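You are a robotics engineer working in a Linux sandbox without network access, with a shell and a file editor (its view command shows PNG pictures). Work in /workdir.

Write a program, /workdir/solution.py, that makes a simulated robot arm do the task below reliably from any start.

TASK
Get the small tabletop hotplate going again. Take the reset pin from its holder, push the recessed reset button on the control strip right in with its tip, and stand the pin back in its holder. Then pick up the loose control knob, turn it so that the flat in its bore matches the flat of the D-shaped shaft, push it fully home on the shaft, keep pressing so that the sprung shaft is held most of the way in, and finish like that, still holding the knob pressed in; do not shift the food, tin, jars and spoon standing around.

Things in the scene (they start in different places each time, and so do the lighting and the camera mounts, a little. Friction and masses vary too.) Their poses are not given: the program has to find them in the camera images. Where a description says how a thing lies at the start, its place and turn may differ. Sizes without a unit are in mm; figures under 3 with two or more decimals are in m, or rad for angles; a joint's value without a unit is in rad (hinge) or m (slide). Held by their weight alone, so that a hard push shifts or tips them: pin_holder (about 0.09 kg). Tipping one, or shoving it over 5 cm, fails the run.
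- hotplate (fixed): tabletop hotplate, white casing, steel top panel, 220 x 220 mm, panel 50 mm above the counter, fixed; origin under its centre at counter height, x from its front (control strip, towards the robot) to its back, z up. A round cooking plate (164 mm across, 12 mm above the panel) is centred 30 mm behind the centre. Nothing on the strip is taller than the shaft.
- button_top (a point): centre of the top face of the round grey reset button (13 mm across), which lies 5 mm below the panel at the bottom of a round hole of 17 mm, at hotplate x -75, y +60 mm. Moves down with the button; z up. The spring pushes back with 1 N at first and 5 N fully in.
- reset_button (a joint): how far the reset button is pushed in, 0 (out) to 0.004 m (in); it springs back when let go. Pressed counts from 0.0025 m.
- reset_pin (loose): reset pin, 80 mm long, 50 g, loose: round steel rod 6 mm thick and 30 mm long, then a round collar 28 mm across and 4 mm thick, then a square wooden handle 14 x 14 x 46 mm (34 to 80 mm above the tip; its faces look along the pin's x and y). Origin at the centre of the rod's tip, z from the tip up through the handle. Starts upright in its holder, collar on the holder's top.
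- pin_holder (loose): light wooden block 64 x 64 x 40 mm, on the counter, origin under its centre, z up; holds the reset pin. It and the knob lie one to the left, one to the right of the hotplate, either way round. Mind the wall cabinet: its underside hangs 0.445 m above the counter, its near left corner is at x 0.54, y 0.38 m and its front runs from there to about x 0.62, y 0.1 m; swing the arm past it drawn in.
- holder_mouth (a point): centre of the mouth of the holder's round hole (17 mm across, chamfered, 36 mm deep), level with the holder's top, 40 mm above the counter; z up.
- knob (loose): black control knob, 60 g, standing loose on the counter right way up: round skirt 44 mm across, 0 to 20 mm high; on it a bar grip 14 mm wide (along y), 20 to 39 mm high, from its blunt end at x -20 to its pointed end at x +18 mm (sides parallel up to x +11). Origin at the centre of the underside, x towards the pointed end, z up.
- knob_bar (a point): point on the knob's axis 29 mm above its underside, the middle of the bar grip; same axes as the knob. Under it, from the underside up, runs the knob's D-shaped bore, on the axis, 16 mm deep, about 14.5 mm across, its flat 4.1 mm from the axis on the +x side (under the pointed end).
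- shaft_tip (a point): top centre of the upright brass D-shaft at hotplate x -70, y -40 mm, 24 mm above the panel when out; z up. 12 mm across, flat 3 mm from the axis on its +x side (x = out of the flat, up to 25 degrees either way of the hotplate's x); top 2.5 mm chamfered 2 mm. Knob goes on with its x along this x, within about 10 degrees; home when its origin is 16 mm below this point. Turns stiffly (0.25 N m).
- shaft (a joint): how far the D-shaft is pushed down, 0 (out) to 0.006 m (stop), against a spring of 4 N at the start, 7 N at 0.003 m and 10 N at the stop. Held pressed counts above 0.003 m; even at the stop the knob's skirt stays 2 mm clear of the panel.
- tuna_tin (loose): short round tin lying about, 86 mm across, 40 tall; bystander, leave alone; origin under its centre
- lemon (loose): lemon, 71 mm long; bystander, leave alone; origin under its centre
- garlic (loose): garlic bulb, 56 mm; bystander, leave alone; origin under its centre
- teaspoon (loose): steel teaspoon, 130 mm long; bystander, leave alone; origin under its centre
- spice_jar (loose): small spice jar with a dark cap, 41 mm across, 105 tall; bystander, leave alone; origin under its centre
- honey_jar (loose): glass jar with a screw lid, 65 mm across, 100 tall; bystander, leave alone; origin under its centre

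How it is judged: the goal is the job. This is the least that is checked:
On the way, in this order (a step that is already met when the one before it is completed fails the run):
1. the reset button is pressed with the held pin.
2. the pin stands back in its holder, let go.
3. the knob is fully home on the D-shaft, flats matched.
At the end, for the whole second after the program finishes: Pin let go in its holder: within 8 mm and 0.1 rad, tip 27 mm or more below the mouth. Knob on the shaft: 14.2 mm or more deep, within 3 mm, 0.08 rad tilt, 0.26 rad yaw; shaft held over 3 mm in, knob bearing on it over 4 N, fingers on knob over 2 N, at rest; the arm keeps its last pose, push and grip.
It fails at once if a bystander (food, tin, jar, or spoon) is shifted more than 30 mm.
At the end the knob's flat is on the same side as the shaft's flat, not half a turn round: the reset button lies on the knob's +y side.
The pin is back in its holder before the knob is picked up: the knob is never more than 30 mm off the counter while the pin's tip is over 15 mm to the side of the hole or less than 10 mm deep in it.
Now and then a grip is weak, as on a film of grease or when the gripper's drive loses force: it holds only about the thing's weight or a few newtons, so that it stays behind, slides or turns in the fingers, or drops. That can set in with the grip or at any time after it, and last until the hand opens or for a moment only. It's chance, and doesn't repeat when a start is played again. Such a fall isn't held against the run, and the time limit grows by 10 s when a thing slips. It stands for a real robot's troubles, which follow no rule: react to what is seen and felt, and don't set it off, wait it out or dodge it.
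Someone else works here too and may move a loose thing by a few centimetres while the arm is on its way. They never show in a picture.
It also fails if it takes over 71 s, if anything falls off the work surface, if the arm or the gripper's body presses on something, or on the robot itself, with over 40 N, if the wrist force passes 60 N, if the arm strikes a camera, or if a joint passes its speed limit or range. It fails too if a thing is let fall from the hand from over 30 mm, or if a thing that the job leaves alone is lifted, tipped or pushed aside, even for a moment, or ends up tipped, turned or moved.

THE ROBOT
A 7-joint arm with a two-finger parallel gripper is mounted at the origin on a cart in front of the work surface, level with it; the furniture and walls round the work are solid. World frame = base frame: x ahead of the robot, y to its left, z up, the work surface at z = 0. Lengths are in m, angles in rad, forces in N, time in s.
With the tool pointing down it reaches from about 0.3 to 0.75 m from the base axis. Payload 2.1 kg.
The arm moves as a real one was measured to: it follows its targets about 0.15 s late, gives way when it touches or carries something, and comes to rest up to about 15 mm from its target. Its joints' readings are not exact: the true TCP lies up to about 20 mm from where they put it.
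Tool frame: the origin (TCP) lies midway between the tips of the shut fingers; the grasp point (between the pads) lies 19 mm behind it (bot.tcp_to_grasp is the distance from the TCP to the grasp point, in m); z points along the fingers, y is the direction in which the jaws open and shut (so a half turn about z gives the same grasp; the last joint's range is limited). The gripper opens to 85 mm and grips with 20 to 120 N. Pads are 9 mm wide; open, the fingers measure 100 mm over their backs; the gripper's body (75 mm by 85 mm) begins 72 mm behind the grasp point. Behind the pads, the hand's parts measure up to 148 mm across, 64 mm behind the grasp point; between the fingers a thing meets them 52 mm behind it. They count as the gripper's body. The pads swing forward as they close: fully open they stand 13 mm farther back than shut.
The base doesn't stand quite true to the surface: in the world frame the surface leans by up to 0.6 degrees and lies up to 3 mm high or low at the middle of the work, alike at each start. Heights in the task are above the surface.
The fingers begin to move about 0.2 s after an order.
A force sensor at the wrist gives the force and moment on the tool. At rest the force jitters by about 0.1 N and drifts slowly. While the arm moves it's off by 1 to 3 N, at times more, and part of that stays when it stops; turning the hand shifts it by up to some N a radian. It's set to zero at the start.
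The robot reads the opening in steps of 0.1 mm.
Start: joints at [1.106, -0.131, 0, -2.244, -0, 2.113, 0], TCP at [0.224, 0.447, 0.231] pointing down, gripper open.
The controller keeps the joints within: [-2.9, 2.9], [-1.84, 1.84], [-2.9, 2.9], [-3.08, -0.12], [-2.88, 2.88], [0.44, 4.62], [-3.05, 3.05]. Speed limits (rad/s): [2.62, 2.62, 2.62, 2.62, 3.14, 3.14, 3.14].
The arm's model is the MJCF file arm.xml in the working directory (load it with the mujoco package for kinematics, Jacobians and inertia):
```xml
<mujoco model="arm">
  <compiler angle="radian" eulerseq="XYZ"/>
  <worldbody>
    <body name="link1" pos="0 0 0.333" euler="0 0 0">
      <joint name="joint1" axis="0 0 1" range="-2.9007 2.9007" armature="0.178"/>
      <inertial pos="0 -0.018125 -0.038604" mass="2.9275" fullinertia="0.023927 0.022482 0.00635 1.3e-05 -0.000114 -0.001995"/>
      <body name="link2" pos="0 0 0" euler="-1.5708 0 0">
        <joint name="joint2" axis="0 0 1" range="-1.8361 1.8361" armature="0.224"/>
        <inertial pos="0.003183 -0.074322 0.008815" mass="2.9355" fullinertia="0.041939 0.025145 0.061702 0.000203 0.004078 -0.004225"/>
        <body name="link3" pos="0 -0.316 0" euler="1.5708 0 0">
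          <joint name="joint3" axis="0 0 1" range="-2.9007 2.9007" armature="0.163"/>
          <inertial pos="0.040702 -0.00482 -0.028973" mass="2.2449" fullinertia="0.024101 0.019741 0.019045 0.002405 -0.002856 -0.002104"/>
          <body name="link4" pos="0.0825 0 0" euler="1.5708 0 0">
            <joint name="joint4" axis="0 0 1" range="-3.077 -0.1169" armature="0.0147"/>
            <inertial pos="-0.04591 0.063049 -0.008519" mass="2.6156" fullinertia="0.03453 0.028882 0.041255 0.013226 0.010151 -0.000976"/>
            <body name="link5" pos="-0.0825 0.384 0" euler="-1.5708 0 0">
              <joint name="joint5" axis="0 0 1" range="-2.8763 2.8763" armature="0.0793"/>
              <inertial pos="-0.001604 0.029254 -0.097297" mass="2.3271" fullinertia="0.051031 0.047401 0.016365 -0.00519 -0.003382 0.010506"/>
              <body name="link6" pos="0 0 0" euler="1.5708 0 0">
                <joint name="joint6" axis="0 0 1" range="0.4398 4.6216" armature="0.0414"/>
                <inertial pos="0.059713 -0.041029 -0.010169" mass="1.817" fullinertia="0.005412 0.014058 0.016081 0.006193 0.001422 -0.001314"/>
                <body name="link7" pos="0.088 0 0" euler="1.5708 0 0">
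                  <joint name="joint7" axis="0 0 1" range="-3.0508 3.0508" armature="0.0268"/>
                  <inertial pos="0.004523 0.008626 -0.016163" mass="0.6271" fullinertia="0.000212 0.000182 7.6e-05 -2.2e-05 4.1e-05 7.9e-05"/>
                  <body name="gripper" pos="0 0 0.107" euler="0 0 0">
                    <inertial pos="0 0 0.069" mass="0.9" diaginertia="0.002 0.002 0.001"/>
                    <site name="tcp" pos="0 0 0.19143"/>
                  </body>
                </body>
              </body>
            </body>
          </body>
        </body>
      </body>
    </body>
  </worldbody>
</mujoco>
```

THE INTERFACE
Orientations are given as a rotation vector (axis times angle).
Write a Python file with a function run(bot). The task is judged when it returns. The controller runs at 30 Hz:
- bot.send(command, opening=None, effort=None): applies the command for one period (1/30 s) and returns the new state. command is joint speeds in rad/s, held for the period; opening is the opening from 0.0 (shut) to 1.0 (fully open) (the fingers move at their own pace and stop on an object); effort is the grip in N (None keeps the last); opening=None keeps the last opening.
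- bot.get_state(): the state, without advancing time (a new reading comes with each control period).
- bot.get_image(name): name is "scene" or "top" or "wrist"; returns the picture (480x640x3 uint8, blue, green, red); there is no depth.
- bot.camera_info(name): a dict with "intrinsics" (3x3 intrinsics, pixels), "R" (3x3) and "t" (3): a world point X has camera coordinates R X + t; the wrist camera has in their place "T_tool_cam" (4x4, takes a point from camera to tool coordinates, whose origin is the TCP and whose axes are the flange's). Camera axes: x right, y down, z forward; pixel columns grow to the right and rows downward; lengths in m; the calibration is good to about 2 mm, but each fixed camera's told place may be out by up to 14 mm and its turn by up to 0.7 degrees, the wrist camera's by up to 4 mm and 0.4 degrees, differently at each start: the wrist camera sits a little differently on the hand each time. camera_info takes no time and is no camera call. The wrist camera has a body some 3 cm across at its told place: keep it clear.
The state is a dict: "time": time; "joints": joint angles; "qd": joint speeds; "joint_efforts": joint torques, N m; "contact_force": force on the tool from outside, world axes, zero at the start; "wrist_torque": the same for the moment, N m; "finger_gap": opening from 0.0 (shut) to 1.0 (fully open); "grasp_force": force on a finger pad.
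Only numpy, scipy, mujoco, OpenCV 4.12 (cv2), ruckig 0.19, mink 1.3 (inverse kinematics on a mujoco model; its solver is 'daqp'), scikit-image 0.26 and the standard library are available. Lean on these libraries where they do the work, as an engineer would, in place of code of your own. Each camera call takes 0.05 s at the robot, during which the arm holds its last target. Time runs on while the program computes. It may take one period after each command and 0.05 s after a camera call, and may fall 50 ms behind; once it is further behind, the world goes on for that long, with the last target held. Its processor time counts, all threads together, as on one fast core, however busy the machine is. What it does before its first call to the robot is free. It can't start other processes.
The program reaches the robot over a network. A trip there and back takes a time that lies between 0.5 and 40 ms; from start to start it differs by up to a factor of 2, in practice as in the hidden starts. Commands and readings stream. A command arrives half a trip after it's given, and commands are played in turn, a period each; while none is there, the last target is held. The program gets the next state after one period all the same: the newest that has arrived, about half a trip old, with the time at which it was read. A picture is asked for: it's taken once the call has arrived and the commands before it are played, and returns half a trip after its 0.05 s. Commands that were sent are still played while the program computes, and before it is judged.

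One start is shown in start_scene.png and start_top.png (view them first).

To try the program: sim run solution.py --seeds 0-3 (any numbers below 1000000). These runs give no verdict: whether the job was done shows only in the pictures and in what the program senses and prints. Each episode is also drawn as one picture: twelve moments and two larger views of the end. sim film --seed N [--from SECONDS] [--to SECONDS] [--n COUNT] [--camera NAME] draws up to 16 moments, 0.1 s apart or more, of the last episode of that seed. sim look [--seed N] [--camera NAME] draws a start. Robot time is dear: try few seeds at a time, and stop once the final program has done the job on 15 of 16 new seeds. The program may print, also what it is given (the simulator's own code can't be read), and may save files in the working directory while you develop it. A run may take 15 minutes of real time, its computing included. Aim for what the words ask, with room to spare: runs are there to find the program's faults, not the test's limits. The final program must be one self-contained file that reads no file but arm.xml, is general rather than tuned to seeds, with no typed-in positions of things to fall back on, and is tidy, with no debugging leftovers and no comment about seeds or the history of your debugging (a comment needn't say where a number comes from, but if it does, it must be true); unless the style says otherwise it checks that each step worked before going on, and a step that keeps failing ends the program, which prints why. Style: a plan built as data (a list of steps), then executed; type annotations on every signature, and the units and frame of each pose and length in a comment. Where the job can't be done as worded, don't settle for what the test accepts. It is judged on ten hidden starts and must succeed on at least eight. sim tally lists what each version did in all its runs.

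View /workdir/start_scene.png

View /workdir/start_top.png

```bash
cd /workdir; ls -la; sim --help; sim run --help; sim look --help; sim film --help; nproc; python -V
```

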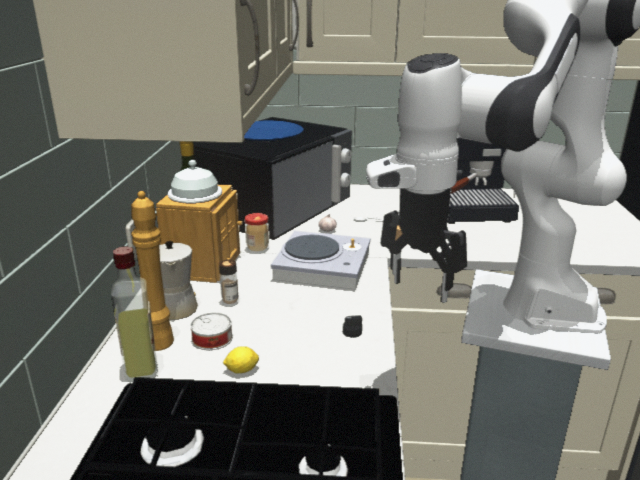

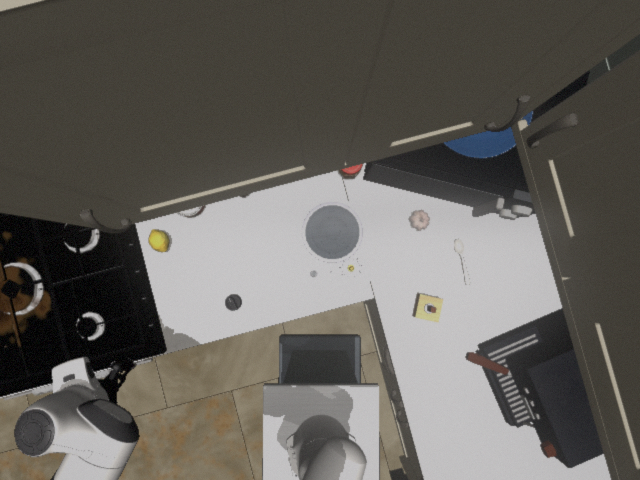

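```text
total 952
drwxr-xr-x  3 agent agent   4096 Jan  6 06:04 .
drwxr-xr-x 23 root  root    4096 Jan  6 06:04 ..
-rw-r--r--  1 agent agent   2521 Jan  1  1970 arm.xml
drwxr-xr-x  2 agent agent   4096 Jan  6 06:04 pics
-rw-r--r--  1 agent agent 483612 Jan  1  1970 start_scene.png
-rw-r--r--  1 agent agent 469951 Jan  1  1970 start_top.png
usage: sim [-h] {run,look,film,tally} ...

positional arguments:
  {run,look,film,tally}

options:
  -h, --help            show this help message and exit
usage: sim run [-h] [--seeds SEEDS] [--film] program

positional arguments:
  program

options:
  -h, --help     show this help message and exit
  --seeds SEEDS
  --film
usage: sim look [-h] [--seed SEED] [--camera CAMERA]

options:
  -h, --help       show this help message and exit
  --seed SEED
  --camera CAMERA
usage: sim film [-h] [--seed SEED] [--from START] [--to STOP] [--n N]
                [--camera CAMERA]

options:
  -h, --help       show this help message and exit
  --seed SEED
  --from START
  --to STOP
  --n N
  --camera CAMERA
4
Python 3.13.15
```

```bash
cd /workdir; for s in 1 2 3 4 5 6; do sim look --seed $s --camera top; done; sim look --seed 1 --camera wrist; sim look --seed 1; ls -la pics .
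```

```text
picture: /workdir/pics/look_1.png
picture: /workdir/pics/look_2.png
picture: /workdir/pics/look_3.png
picture: /workdir/pics/look_4.png
picture: /workdir/pics/look_5.png
picture: /workdir/pics/look_6.png
picture: /workdir/pics/look_7.png
picture: /workdir/pics/look_8.png
.:
total 952
drwxr-xr-x  3 agent agent   4096 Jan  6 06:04 .
drwxr-xr-x 23 root  root    4096 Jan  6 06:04 ..
-rw-r--r--  1 agent agent   2521 Jan  1  1970 arm.xml
drwxr-xr-x  2 agent agent   4096 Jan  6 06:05 pics
-rw-r--r--  1 agent agent 483612 Jan  1  1970 start_scene.png
-rw-r--r--  1 agent agent 469951 Jan  1  1970 start_top.png

pics:
total 3692
drwxr-xr-x 2 agent agent   4096 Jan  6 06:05 .
drwxr-xr-x 3 agent agent   4096 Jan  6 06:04 ..
-rw-r--r-- 1 agent agent 476550 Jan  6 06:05 look_1.png
-rw-r--r-- 1 agent agent 483386 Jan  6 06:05 look_2.png
-rw-r--r-- 1 agent agent 475789 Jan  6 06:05 look_3.png
-rw-r--r-- 1 agent agent 468906 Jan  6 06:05 look_4.png
-rw-r--r-- 1 agent agent 478548 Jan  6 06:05 look_5.png
-rw-r--r-- 1 agent agent 469809 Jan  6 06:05 look_6.png
-rw-r--r-- 1 agent agent 422477 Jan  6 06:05 look_7.png
-rw-r--r-- 1 agent agent 477587 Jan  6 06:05 look_8.png
```

```bash
cd /workdir; python -c "
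import cv2,numpy as np
I=[cv2.imread(f'pics/look_{i}.png')[130:400,130:530] for i in range(1,7)]
I=[cv2.resize(i,None,fx=1.6,fy=1.6,interpolation=cv2.INTER_CUBIC) for i in I]
cv2.imwrite('m.png',np.vstack([np.hstack(I[0:2]),np.hstack(I[2:4]),np.hstack(I[4:6])]))"
```

View /workdir/m.png

View /workdir/pics/look_7.png

View /workdir/pics/look_8.png

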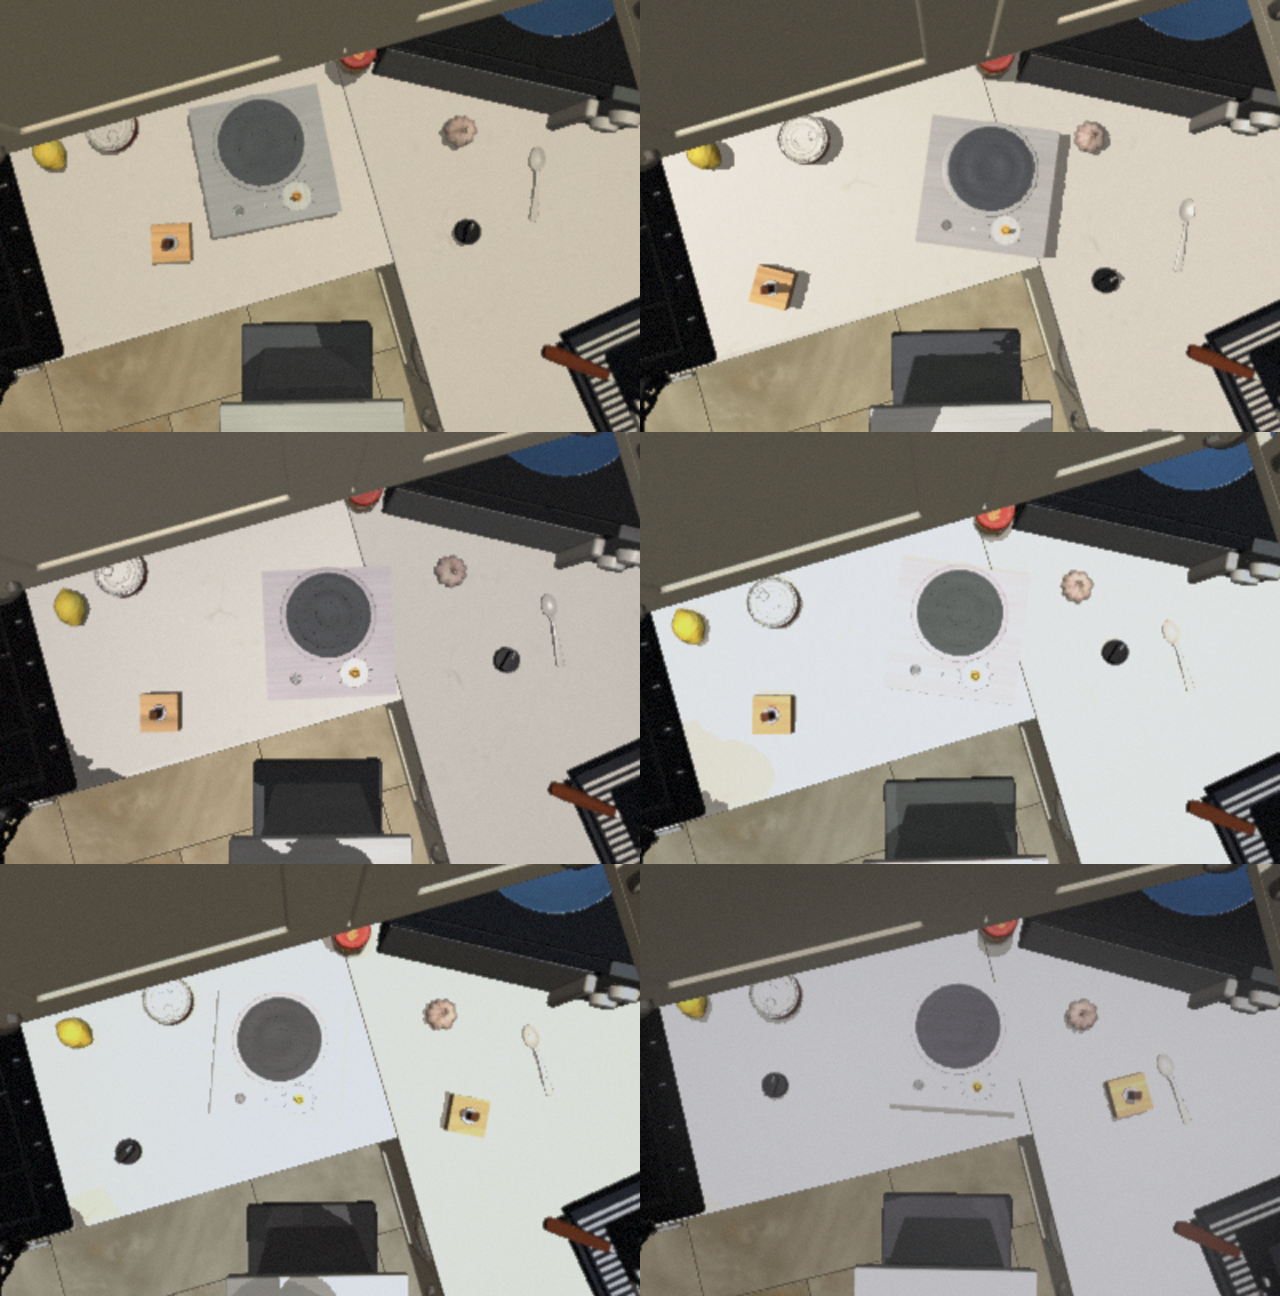

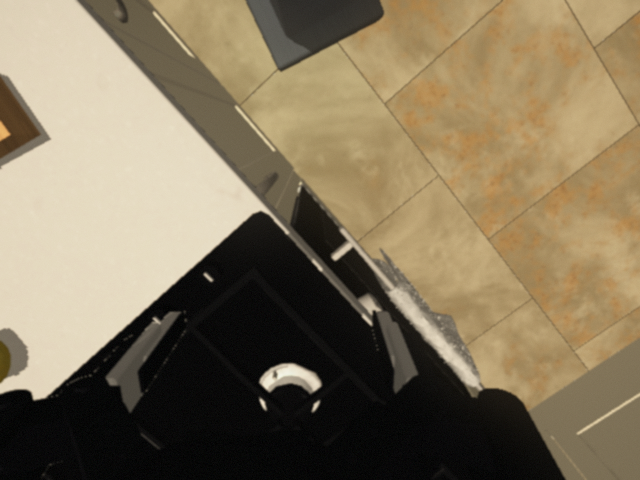

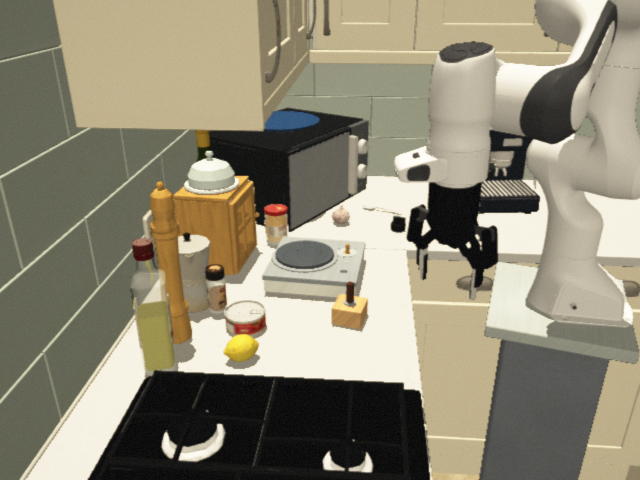

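```bash
cd /workdir; mkdir -p d; cat > p0.py <<'E'
import numpy as np, cv2, pickle, os
def run(bot):
    np.set_printoptions(precision=4,suppress=True)
    print(bot.get_state(), bot.tcp_to_grasp, [a for a in dir(bot) if a[0]!='_'], os.getcwd())
    for n in ('scene','top','wrist'):
        print(n,bot.camera_info(n))
    for i in range(30):
        s=bot.send(np.zeros(7),opening=0.0); print(round(s['time'],3),s['finger_gap'],s['grasp_force'],s['contact_force'],s['joints'][:4])
    cv2.imwrite('d/closed.png',bot.get_image('wrist'))
    print(bot.get_state()['time'])
E
sim run p0.py --seeds 1
```

```text
seed 1: ran (2.37 s)
  peaks (forces smoothed over 0.04 s; joint_speed as a share of its limit): {'wrist_N': 0.19, 'joint_speed': 0.0}
  printed:
    {'time': 0.0, 'joints': array([ 1.106 , -0.1309,  0.    , -2.2446,  0.    ,  2.1125, -0.    ]), 'qd': array([-0.0014, -0.0004,  0.0017,  0.0013,  0.001 ,  0.0013,  0.0007]), 'joint_efforts': array([ -0.1652, -26.4171,  -0.2961,  23.408 ,   0.7103,   2.4505,
             0.0577]), 'contact_force': array([0., 0., 0.]), 'wrist_torque': array([ 0.0033, -0.0076,  0.0022]), 'grasp_force': 0.0, 'finger_gap': 1.0005386416861828} 0.0187 ['Unreachable', 'camera_info', 'get_image', 'get_state', 'send', 'tcp_to_grasp'] /workdir
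    scene {'intrinsics': array([[572.3547,   0.    , 322.8463],
           [  0.    , 572.3547, 243.6733],
           [  0.    ,   0.    ,   1.    ]]), 'R': array([[-0.9414, -0.3373,  0.0004],
           [-0.1477,  0.4109, -0.8996],
           [ 0.3033, -0.847 , -0.4367]]), 't': array([0.5519, 0.1239, 1.3118])}
    top {'intrinsics': array([[497.7997,   0.    , 320.5676],
           [  0.    , 497.7997, 243.6187],
           [  0.    ,   0.    ,   1.    ]]), 'R': array([[-0.019 , -0.9998,  0.0021],
           [-0.9995,  0.019 , -0.0243],
           [ 0.0243, -0.0026, -0.9997]]), 't': array([0.0314, 0.5205, 1.3692])}
    wrist {'intrinsics': array([[383.264 ,   0.    , 317.7437],
           [  0.    , 383.264 , 241.5631],
           [  0.    ,   0.    ,   1.    ]]), 'T_tool_cam': array([[ 0.0006,  0.9564,  0.2921, -0.0832],
           [-1.    ,  0.0006,  0.0001, -0.0149],
           [-0.0001, -0.2921,  0.9564, -0.1716],
           [ 0.    ,  0.    ,  0.    ,  1.    ]])}
    0.033 1.0005386416861828 0.0 [-0.0121 -0.0257  0.0955] [ 1.106  -0.1309 -0.     -2.2446]
    0.067 1.0005386416861828 0.0 [-0.0008  0.0108  0.0064] [ 1.106  -0.1309  0.     -2.2446]
    0.1 1.0005386416861828 0.0 [ 0.1061 -0.0127  0.069 ] [ 1.106  -0.1309 -0.     -2.2446]
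    0.133 1.0005386416861828 0.0 [-0.0108  0.015  -0.0362] [ 1.106  -0.1309  0.     -2.2446]
    0.167 1.0005386416861828 0.0 [-0.0354  0.099   0.0096] [ 1.106  -0.1309 -0.     -2.2446]
    0.2 1.0005386416861828 0.0 [-0.0463 -0.0445 -0.0815] [ 1.106  -0.1309 -0.     -2.2446]
    0.233 0.9708196721311476 0.0 [ 0.0255 -0.057  -0.0408] [ 1.106  -0.1309  0.     -2.2446]
    0.267 0.9163348946135832 0.0 [-0.0513  0.1498 -0.291 ] [ 1.106  -0.1309 -0.     -2.2446]
    0.3 0.8585480093676816 0.0 [-0.0847  0.1117 -0.0597] [ 1.106  -0.1309 -0.     -2.2446]
    0.333 0.7991100702576112 0.0 [ 0.0131  0.0761 -0.1858] [ 1.106  -0.1309 -0.     -2.2446]
    0.367 0.7413231850117096 0.0 [ 0.0881  0.1193 -0.1653] [ 1.106  -0.1309 -0.     -2.2446]
    0.4 0.6818852459016393 0.0 [ 0.0906  0.1742 -0.1431] [ 1.106  -0.1309 -0.     -2.2446]
    0.433 0.6240983606557378 0.0 [-0.1241  0.2134 -0.2372] [ 1.106  -0.1309  0.     -2.2446]
    0.467 0.5646604215456674 0.0 [-0.0568  0.325   0.0942] [ 1.106  -0.1309  0.     -2.2446]
    0.5 0.5068735362997658 0.0 [0.0269 0.1903 0.0456] [ 1.106  -0.1309  0.     -2.2446]
    0.533 0.44743559718969556 0.0 [-0.1632  0.3065 -0.0989] [ 1.106  -0.1309 -0.     -2.2446]
    0.567 0.3896487119437939 0.0 [-0.0056  0.2384  0.0122] [ 1.106  -0.1309 -0.     -2.2446]
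    0.6 0.3302107728337237 0.0 [-0.0536  0.1089  0.0502] [ 1.106  -0.1309 -0.     -2.2446]
    0.633 0.272423887587822 0.0 [-0.0852  0.2363 -0.0813] [ 1.106  -0.1309  0.     -2.2446]
    0.667 0.21298594847775176 0.0 [-0.114   0.2354  0.0269] [ 1.106  -0.1309  0.     -2.2446]
    0.7 0.15519906323185012 0.0 [-0.0221  0.2776 -0.0481] [ 1.106  -0.1309  0.     -2.2446]
    0.733 0.09576112412177987 0.0 [-0.1165  0.1764 -0.049 ] [ 1.106  -0.1309  0.     -2.2446]
    0.767 0.037974238875878225 0.0 [-0.0357  0.2407  0.0525] [ 1.106  -0.1309  0.     -2.2446]
    0.8 0.0033021077283372367 0.0 [-0.0857  0.1953 -0.0839] [ 1.106  -0.1309  0.     -2.2446]
    0.833 0.0 0.0 [-0.1196  0.2665  0.0875] [ 1.106  -0.1309  0.     -2.2446]
    0.867 0.0 0.0 [-0.0644  0.184   0.033 ] [ 1.106  -0.1309 -0.     -2.2446]
    0.9 0.0 0.0 [-0.1044  0.1906  0.0154] [ 1.106  -0.1309  0.     -2.2446]
    0.933 0.0 0.0 [-0.2068  0.3493  0.0488] [ 1.106  -0.1309 -0.     -2.2446]
    0.967 0.0 0.0 [-0.1448  0.3189  0.009 ] [ 1.106  -0.1309  0.     -2.2446]
    1.0 0.0 0.0 [-0.1431  0.205   0.1923] [ 1.106  -0.1309 -0.     -2.2446]
    1.0667
seed 1 drawn, picture: /workdir/pics/film_1_1.png
1 run
```

View /workdir/d/closed.png

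View /workdir/pics/film_1_1.png

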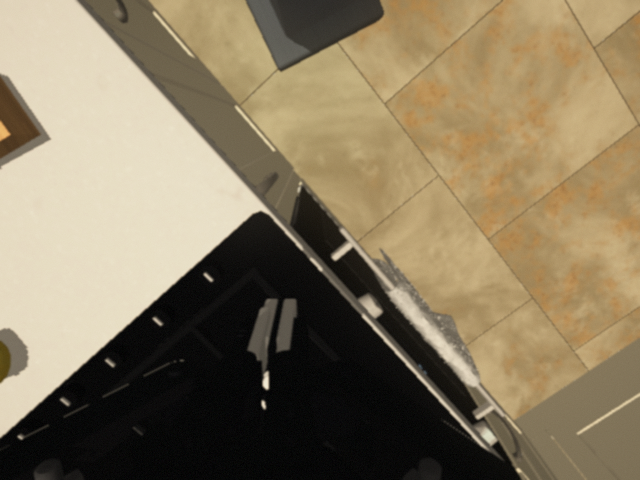

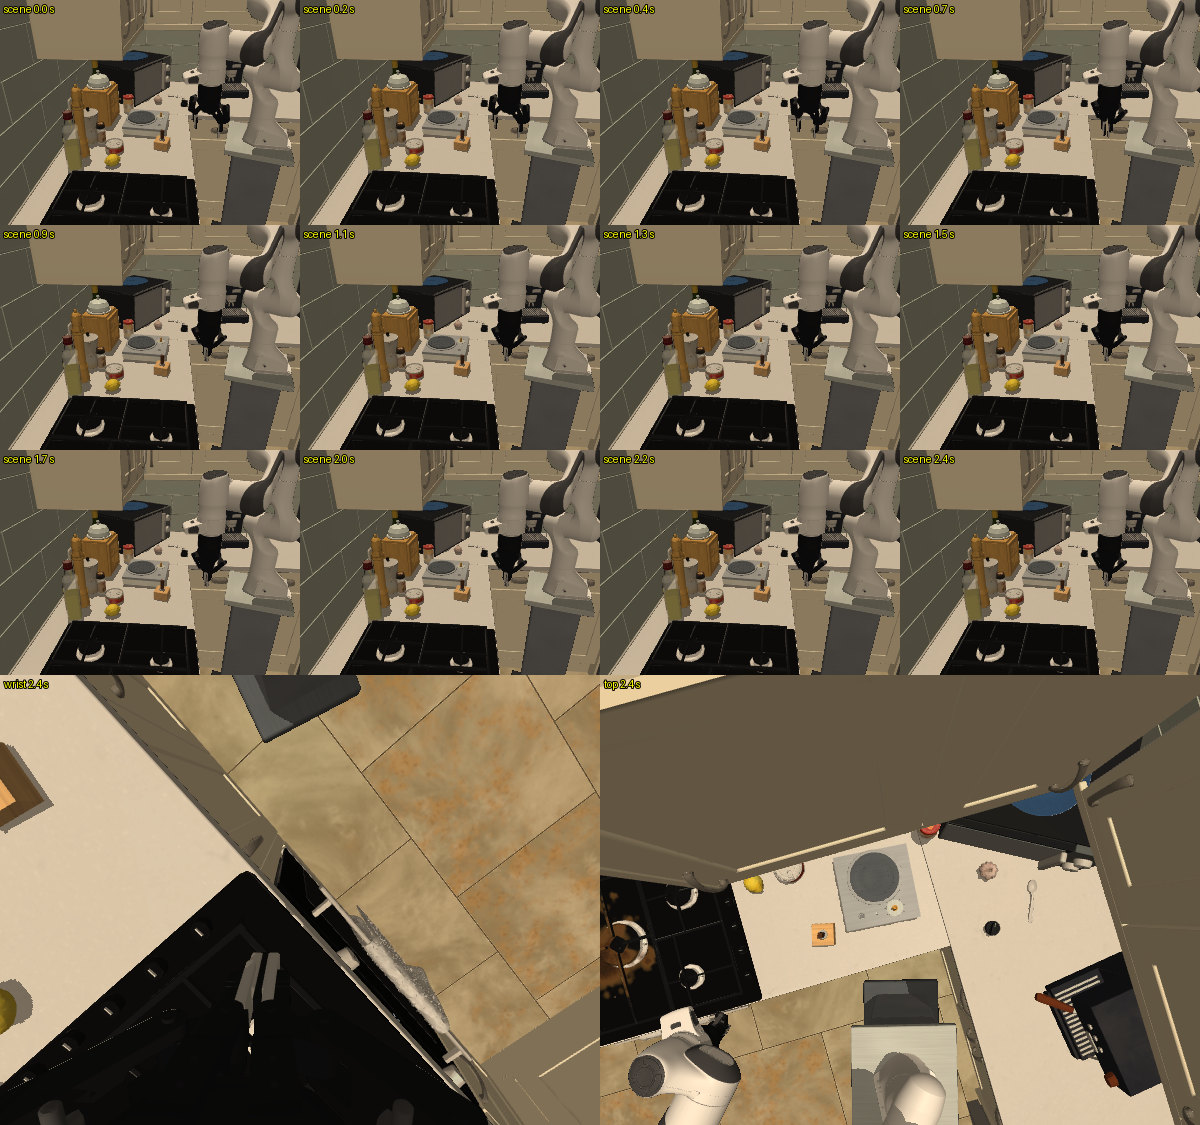

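```bash
cd /workdir; cat > p1.py <<'E'
import numpy as np, cv2, pickle, mujoco, time
from scipy.spatial.transform import Rotation as Rot
m=mujoco.MjModel.from_xml_path('arm.xml'); d=mujoco.MjData(m)
def fk(q):
    d.qpos[:]=q; mujoco.mj_kinematics(m,d); mujoco.mj_comPos(m,d)
    return d.site_xpos[0].copy(), d.site_xmat[0].reshape(3,3).copy()
def ik(q,p,R):
    q=q.copy()
    for i in range(20):
        pp,RR=fk(q); J=np.zeros((6,7)); mujoco.mj_jacSite(m,d,J[:3],J[3:],0)
        e=np.r_[p-pp,Rot.from_matrix(R@RR.T).as_rotvec()]
        J[:,2]=0
        q+=np.linalg.lstsq(J,e,rcond=None)[0]
        if np.abs(e).max()<1e-5:break
    return q
def down(y): return Rot.from_euler('z',y).as_matrix()@np.diag([1,-1,-1.])
def back(ci,uv,z):
    r=ci['R'].T@np.linalg.inv(ci['intrinsics'])@np.r_[uv,1]; o=-ci['R'].T@ci['t']; return o+r*(z-o[2])/r[2]
def run(bot):
    s=bot.get_state(); qt=s['joints'].copy(); log=[]; shots=[]
    ci={n:bot.camera_info(n) for n in('top','scene','wrist')}
    top=bot.get_image('top')
    # crude detection
    hsv=cv2.cvtColor(top,cv2.COLOR_BGR2HSV)
    def blobs(mask):
        n,l,st,c=cv2.connectedComponentsWithStats(mask.astype(np.uint8)); return [(st[i],c[i]) for i in range(1,n)]
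    g=cv2.cvtColor(top,cv2.COLOR_BGR2GRAY); ref=np.percentile(g[200:330,150:480],70)
    B=blobs(g<0.6*ref)
    knob=[back(ci['top'],c,.02) for st,c in B if 150<st[4]<330 and 14<st[2]<23 and 14<st[3]<23 and 170<c[0]<480 and 230<c[1]<350 and g[int(c[1]),int(c[0])]<.5*ref and hsv[int(c[1]),int(c[0]),1]<90]
    plate=[back(ci['top'],c,.062) for st,c in blobs(g<0.7*ref) if 1800<st[4]<2900 and 45<st[2]<65 and 45<st[3]<65]
    hold=[back(ci['top'],c,.04) for st,c in blobs((hsv[...,1]>80)&(hsv[...,2]>150)&(hsv[...,0]<32)) if 380<st[4]<800 and 23<st[2]<40 and 23<st[3]<40 and 170<c[0]<480 and 230<c[1]<345]
    print(knob,plate,hold)
    def step(q,op=None):
        nonlocal qt,s
        s=bot.send((q-qt)*30,opening=op); qt=q.copy(); log.append((qt.copy(),s))
    cur=[fk(qt)[0],1.106]
    def mv(p,y,T,op=None,w=.5):
        n=int(T*30); p0,y0=cur; p=np.array(p)
        for i in range(1,n+1):
            u=i/n; u=u**3*(10-15*u+6*u*u)
            step(ik(qt,p0+(p-p0)*u,down(y0+(y-y0)*u)),op)
        cur[:]=p,y
        for i in range(int(w*30)): step(qt,op)
        print(np.round(p,3),np.round((fk(s['joints'])[0]-p)*1000,1),np.round(s['contact_force'],1))
    def shot(n):
        im=bot.get_image('wrist'); shots.append((n,im,bot.get_state()))
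    h,k,p=hold[0],knob[0],plate[0]
    mv([h[0],h[1],.16],0,2.2); shot('hold_hi')
    mv([h[0],h[1],.11],0,.8); shot('hold_lo')
    mv([p[0]-.1,p[1],.16],0,1.5); shot('plate_hi')
    mv([p[0]-.1,p[1],.16],0,.1,op=0.2,w=.9); shot('plate_hi_20')
    mv([p[0]-.1,p[1],.16],0,.1,op=0.,w=.5); shot('plate_hi_0')
    mv([p[0]-.06,p[1]-.04,.105],0,1,op=1); shot('shaft_lo')
    mv([p[0]-.1,p[1]-.04,.105],0,.8,op=1); shot('shaft_lo2')
    mv([p[0]-.1,p[1]-.04,.13],0,.5,op=1)
    for dx in (.003,.006,.009,.006,.003,0): mv([p[0]-.1+dx,p[1]-.04,.13],0,.2,w=.3)
    mv([k[0],k[1],.13],0,1.5); shot('knob_hi')
    mv([k[0],k[1],.07],0,.8); shot('knob_lo')
    pickle.dump((ci,top,log,shots),open(f'd/p1_{int(top.sum())%10000}.pk','wb'))
E
sim run p1.py --seeds 1,5; ls d
```

```text
seed 1: ran (19.62 s)
  peaks (forces smoothed over 0.04 s; joint_speed as a share of its limit): {'wrist_N': 1.52, 'joint_speed': 0.32}
  printed:
    [array([ 0.43047348, -0.25219971,  0.02      ])] [array([0.58761522, 0.0944041 , 0.062     ])] [array([0.42279012, 0.25015771, 0.04      ])]
    [0.423 0.25  0.16 ] [-5.4 -3.7  0.3] [-4.1  0.2 -0.1]
    [0.423 0.25  0.11 ] [-2.8 -2.7 -1.7] [-4.   0.2 -0.1]
    [0.488 0.094 0.16 ] [ 4.3  1.8 -4.8] [-4.4  0.   0.1]
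    [0.488 0.094 0.16 ] [ 4.3  1.8 -4.8] [-4.2  0.1 -0.1]
    [0.488 0.094 0.16 ] [ 4.3  1.8 -4.8] [-4.2  0.   0. ]
    [0.528 0.054 0.105] [-4.2 -0.5 -0.6] [-4.   0.1  0.2]
    [0.488 0.054 0.105] [-0.4 -0.8 -3.2] [-3.4  0.1 -0.1]
    [0.488 0.054 0.13 ] [ 5.7  0.  -2.8] [-3.8 -0.2 -0.4]
    [0.491 0.054 0.13 ] [ 2.7  0.  -2.8] [-3.7 -0.4 -0.4]
    [0.494 0.054 0.13 ] [ 1.3  0.2 -1.6] [-4.  -0.2 -0.2]
    [0.497 0.054 0.13 ] [ 0.4  0.4 -0.1] [-3.8  0.2  0.1]
    [0.494 0.054 0.13 ] [ 3.   0.4 -0.5] [-3.6  0.3 -0.2]
    [0.491 0.054 0.13 ] [ 4.6  0.2 -1.4] [-3.9 -0.  -0.1]
    [0.488 0.054 0.13 ] [ 5.4 -0.  -3.2] [-3.7 -0.  -0. ]
    [ 0.43  -0.252  0.13 ] [ 1.2  1.2 -0.9] [-4.1 -0.1  0.2]
    [ 0.43  -0.252  0.07 ] [-2.7  2.6 -2.4] [-4.  -0.2  0. ]
seed 5: stopped at 0.06 s: the program stopped with an error, or used up its computing time (0.06 s)
  peaks (forces smoothed over 0.04 s; joint_speed as a share of its limit): {'wrist_N': 0.01, 'joint_speed': 0.0}
  printed:
    Traceback (most recent call last):
      File "/workdir/p1.py", line 47, in run
        h,k,p=hold[0],knob[0],plate[0]
                      ~~~~^^^
    IndexError: list index out of range
    [] [array([0.56035394, 0.05775008, 0.062     ])] [array([ 0.42269403, -0.26229351,  0.04      ])]
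seed 1 drawn, picture: /workdir/pics/film_3_1.png
2 run
closed.png
p1_9564.pk
```

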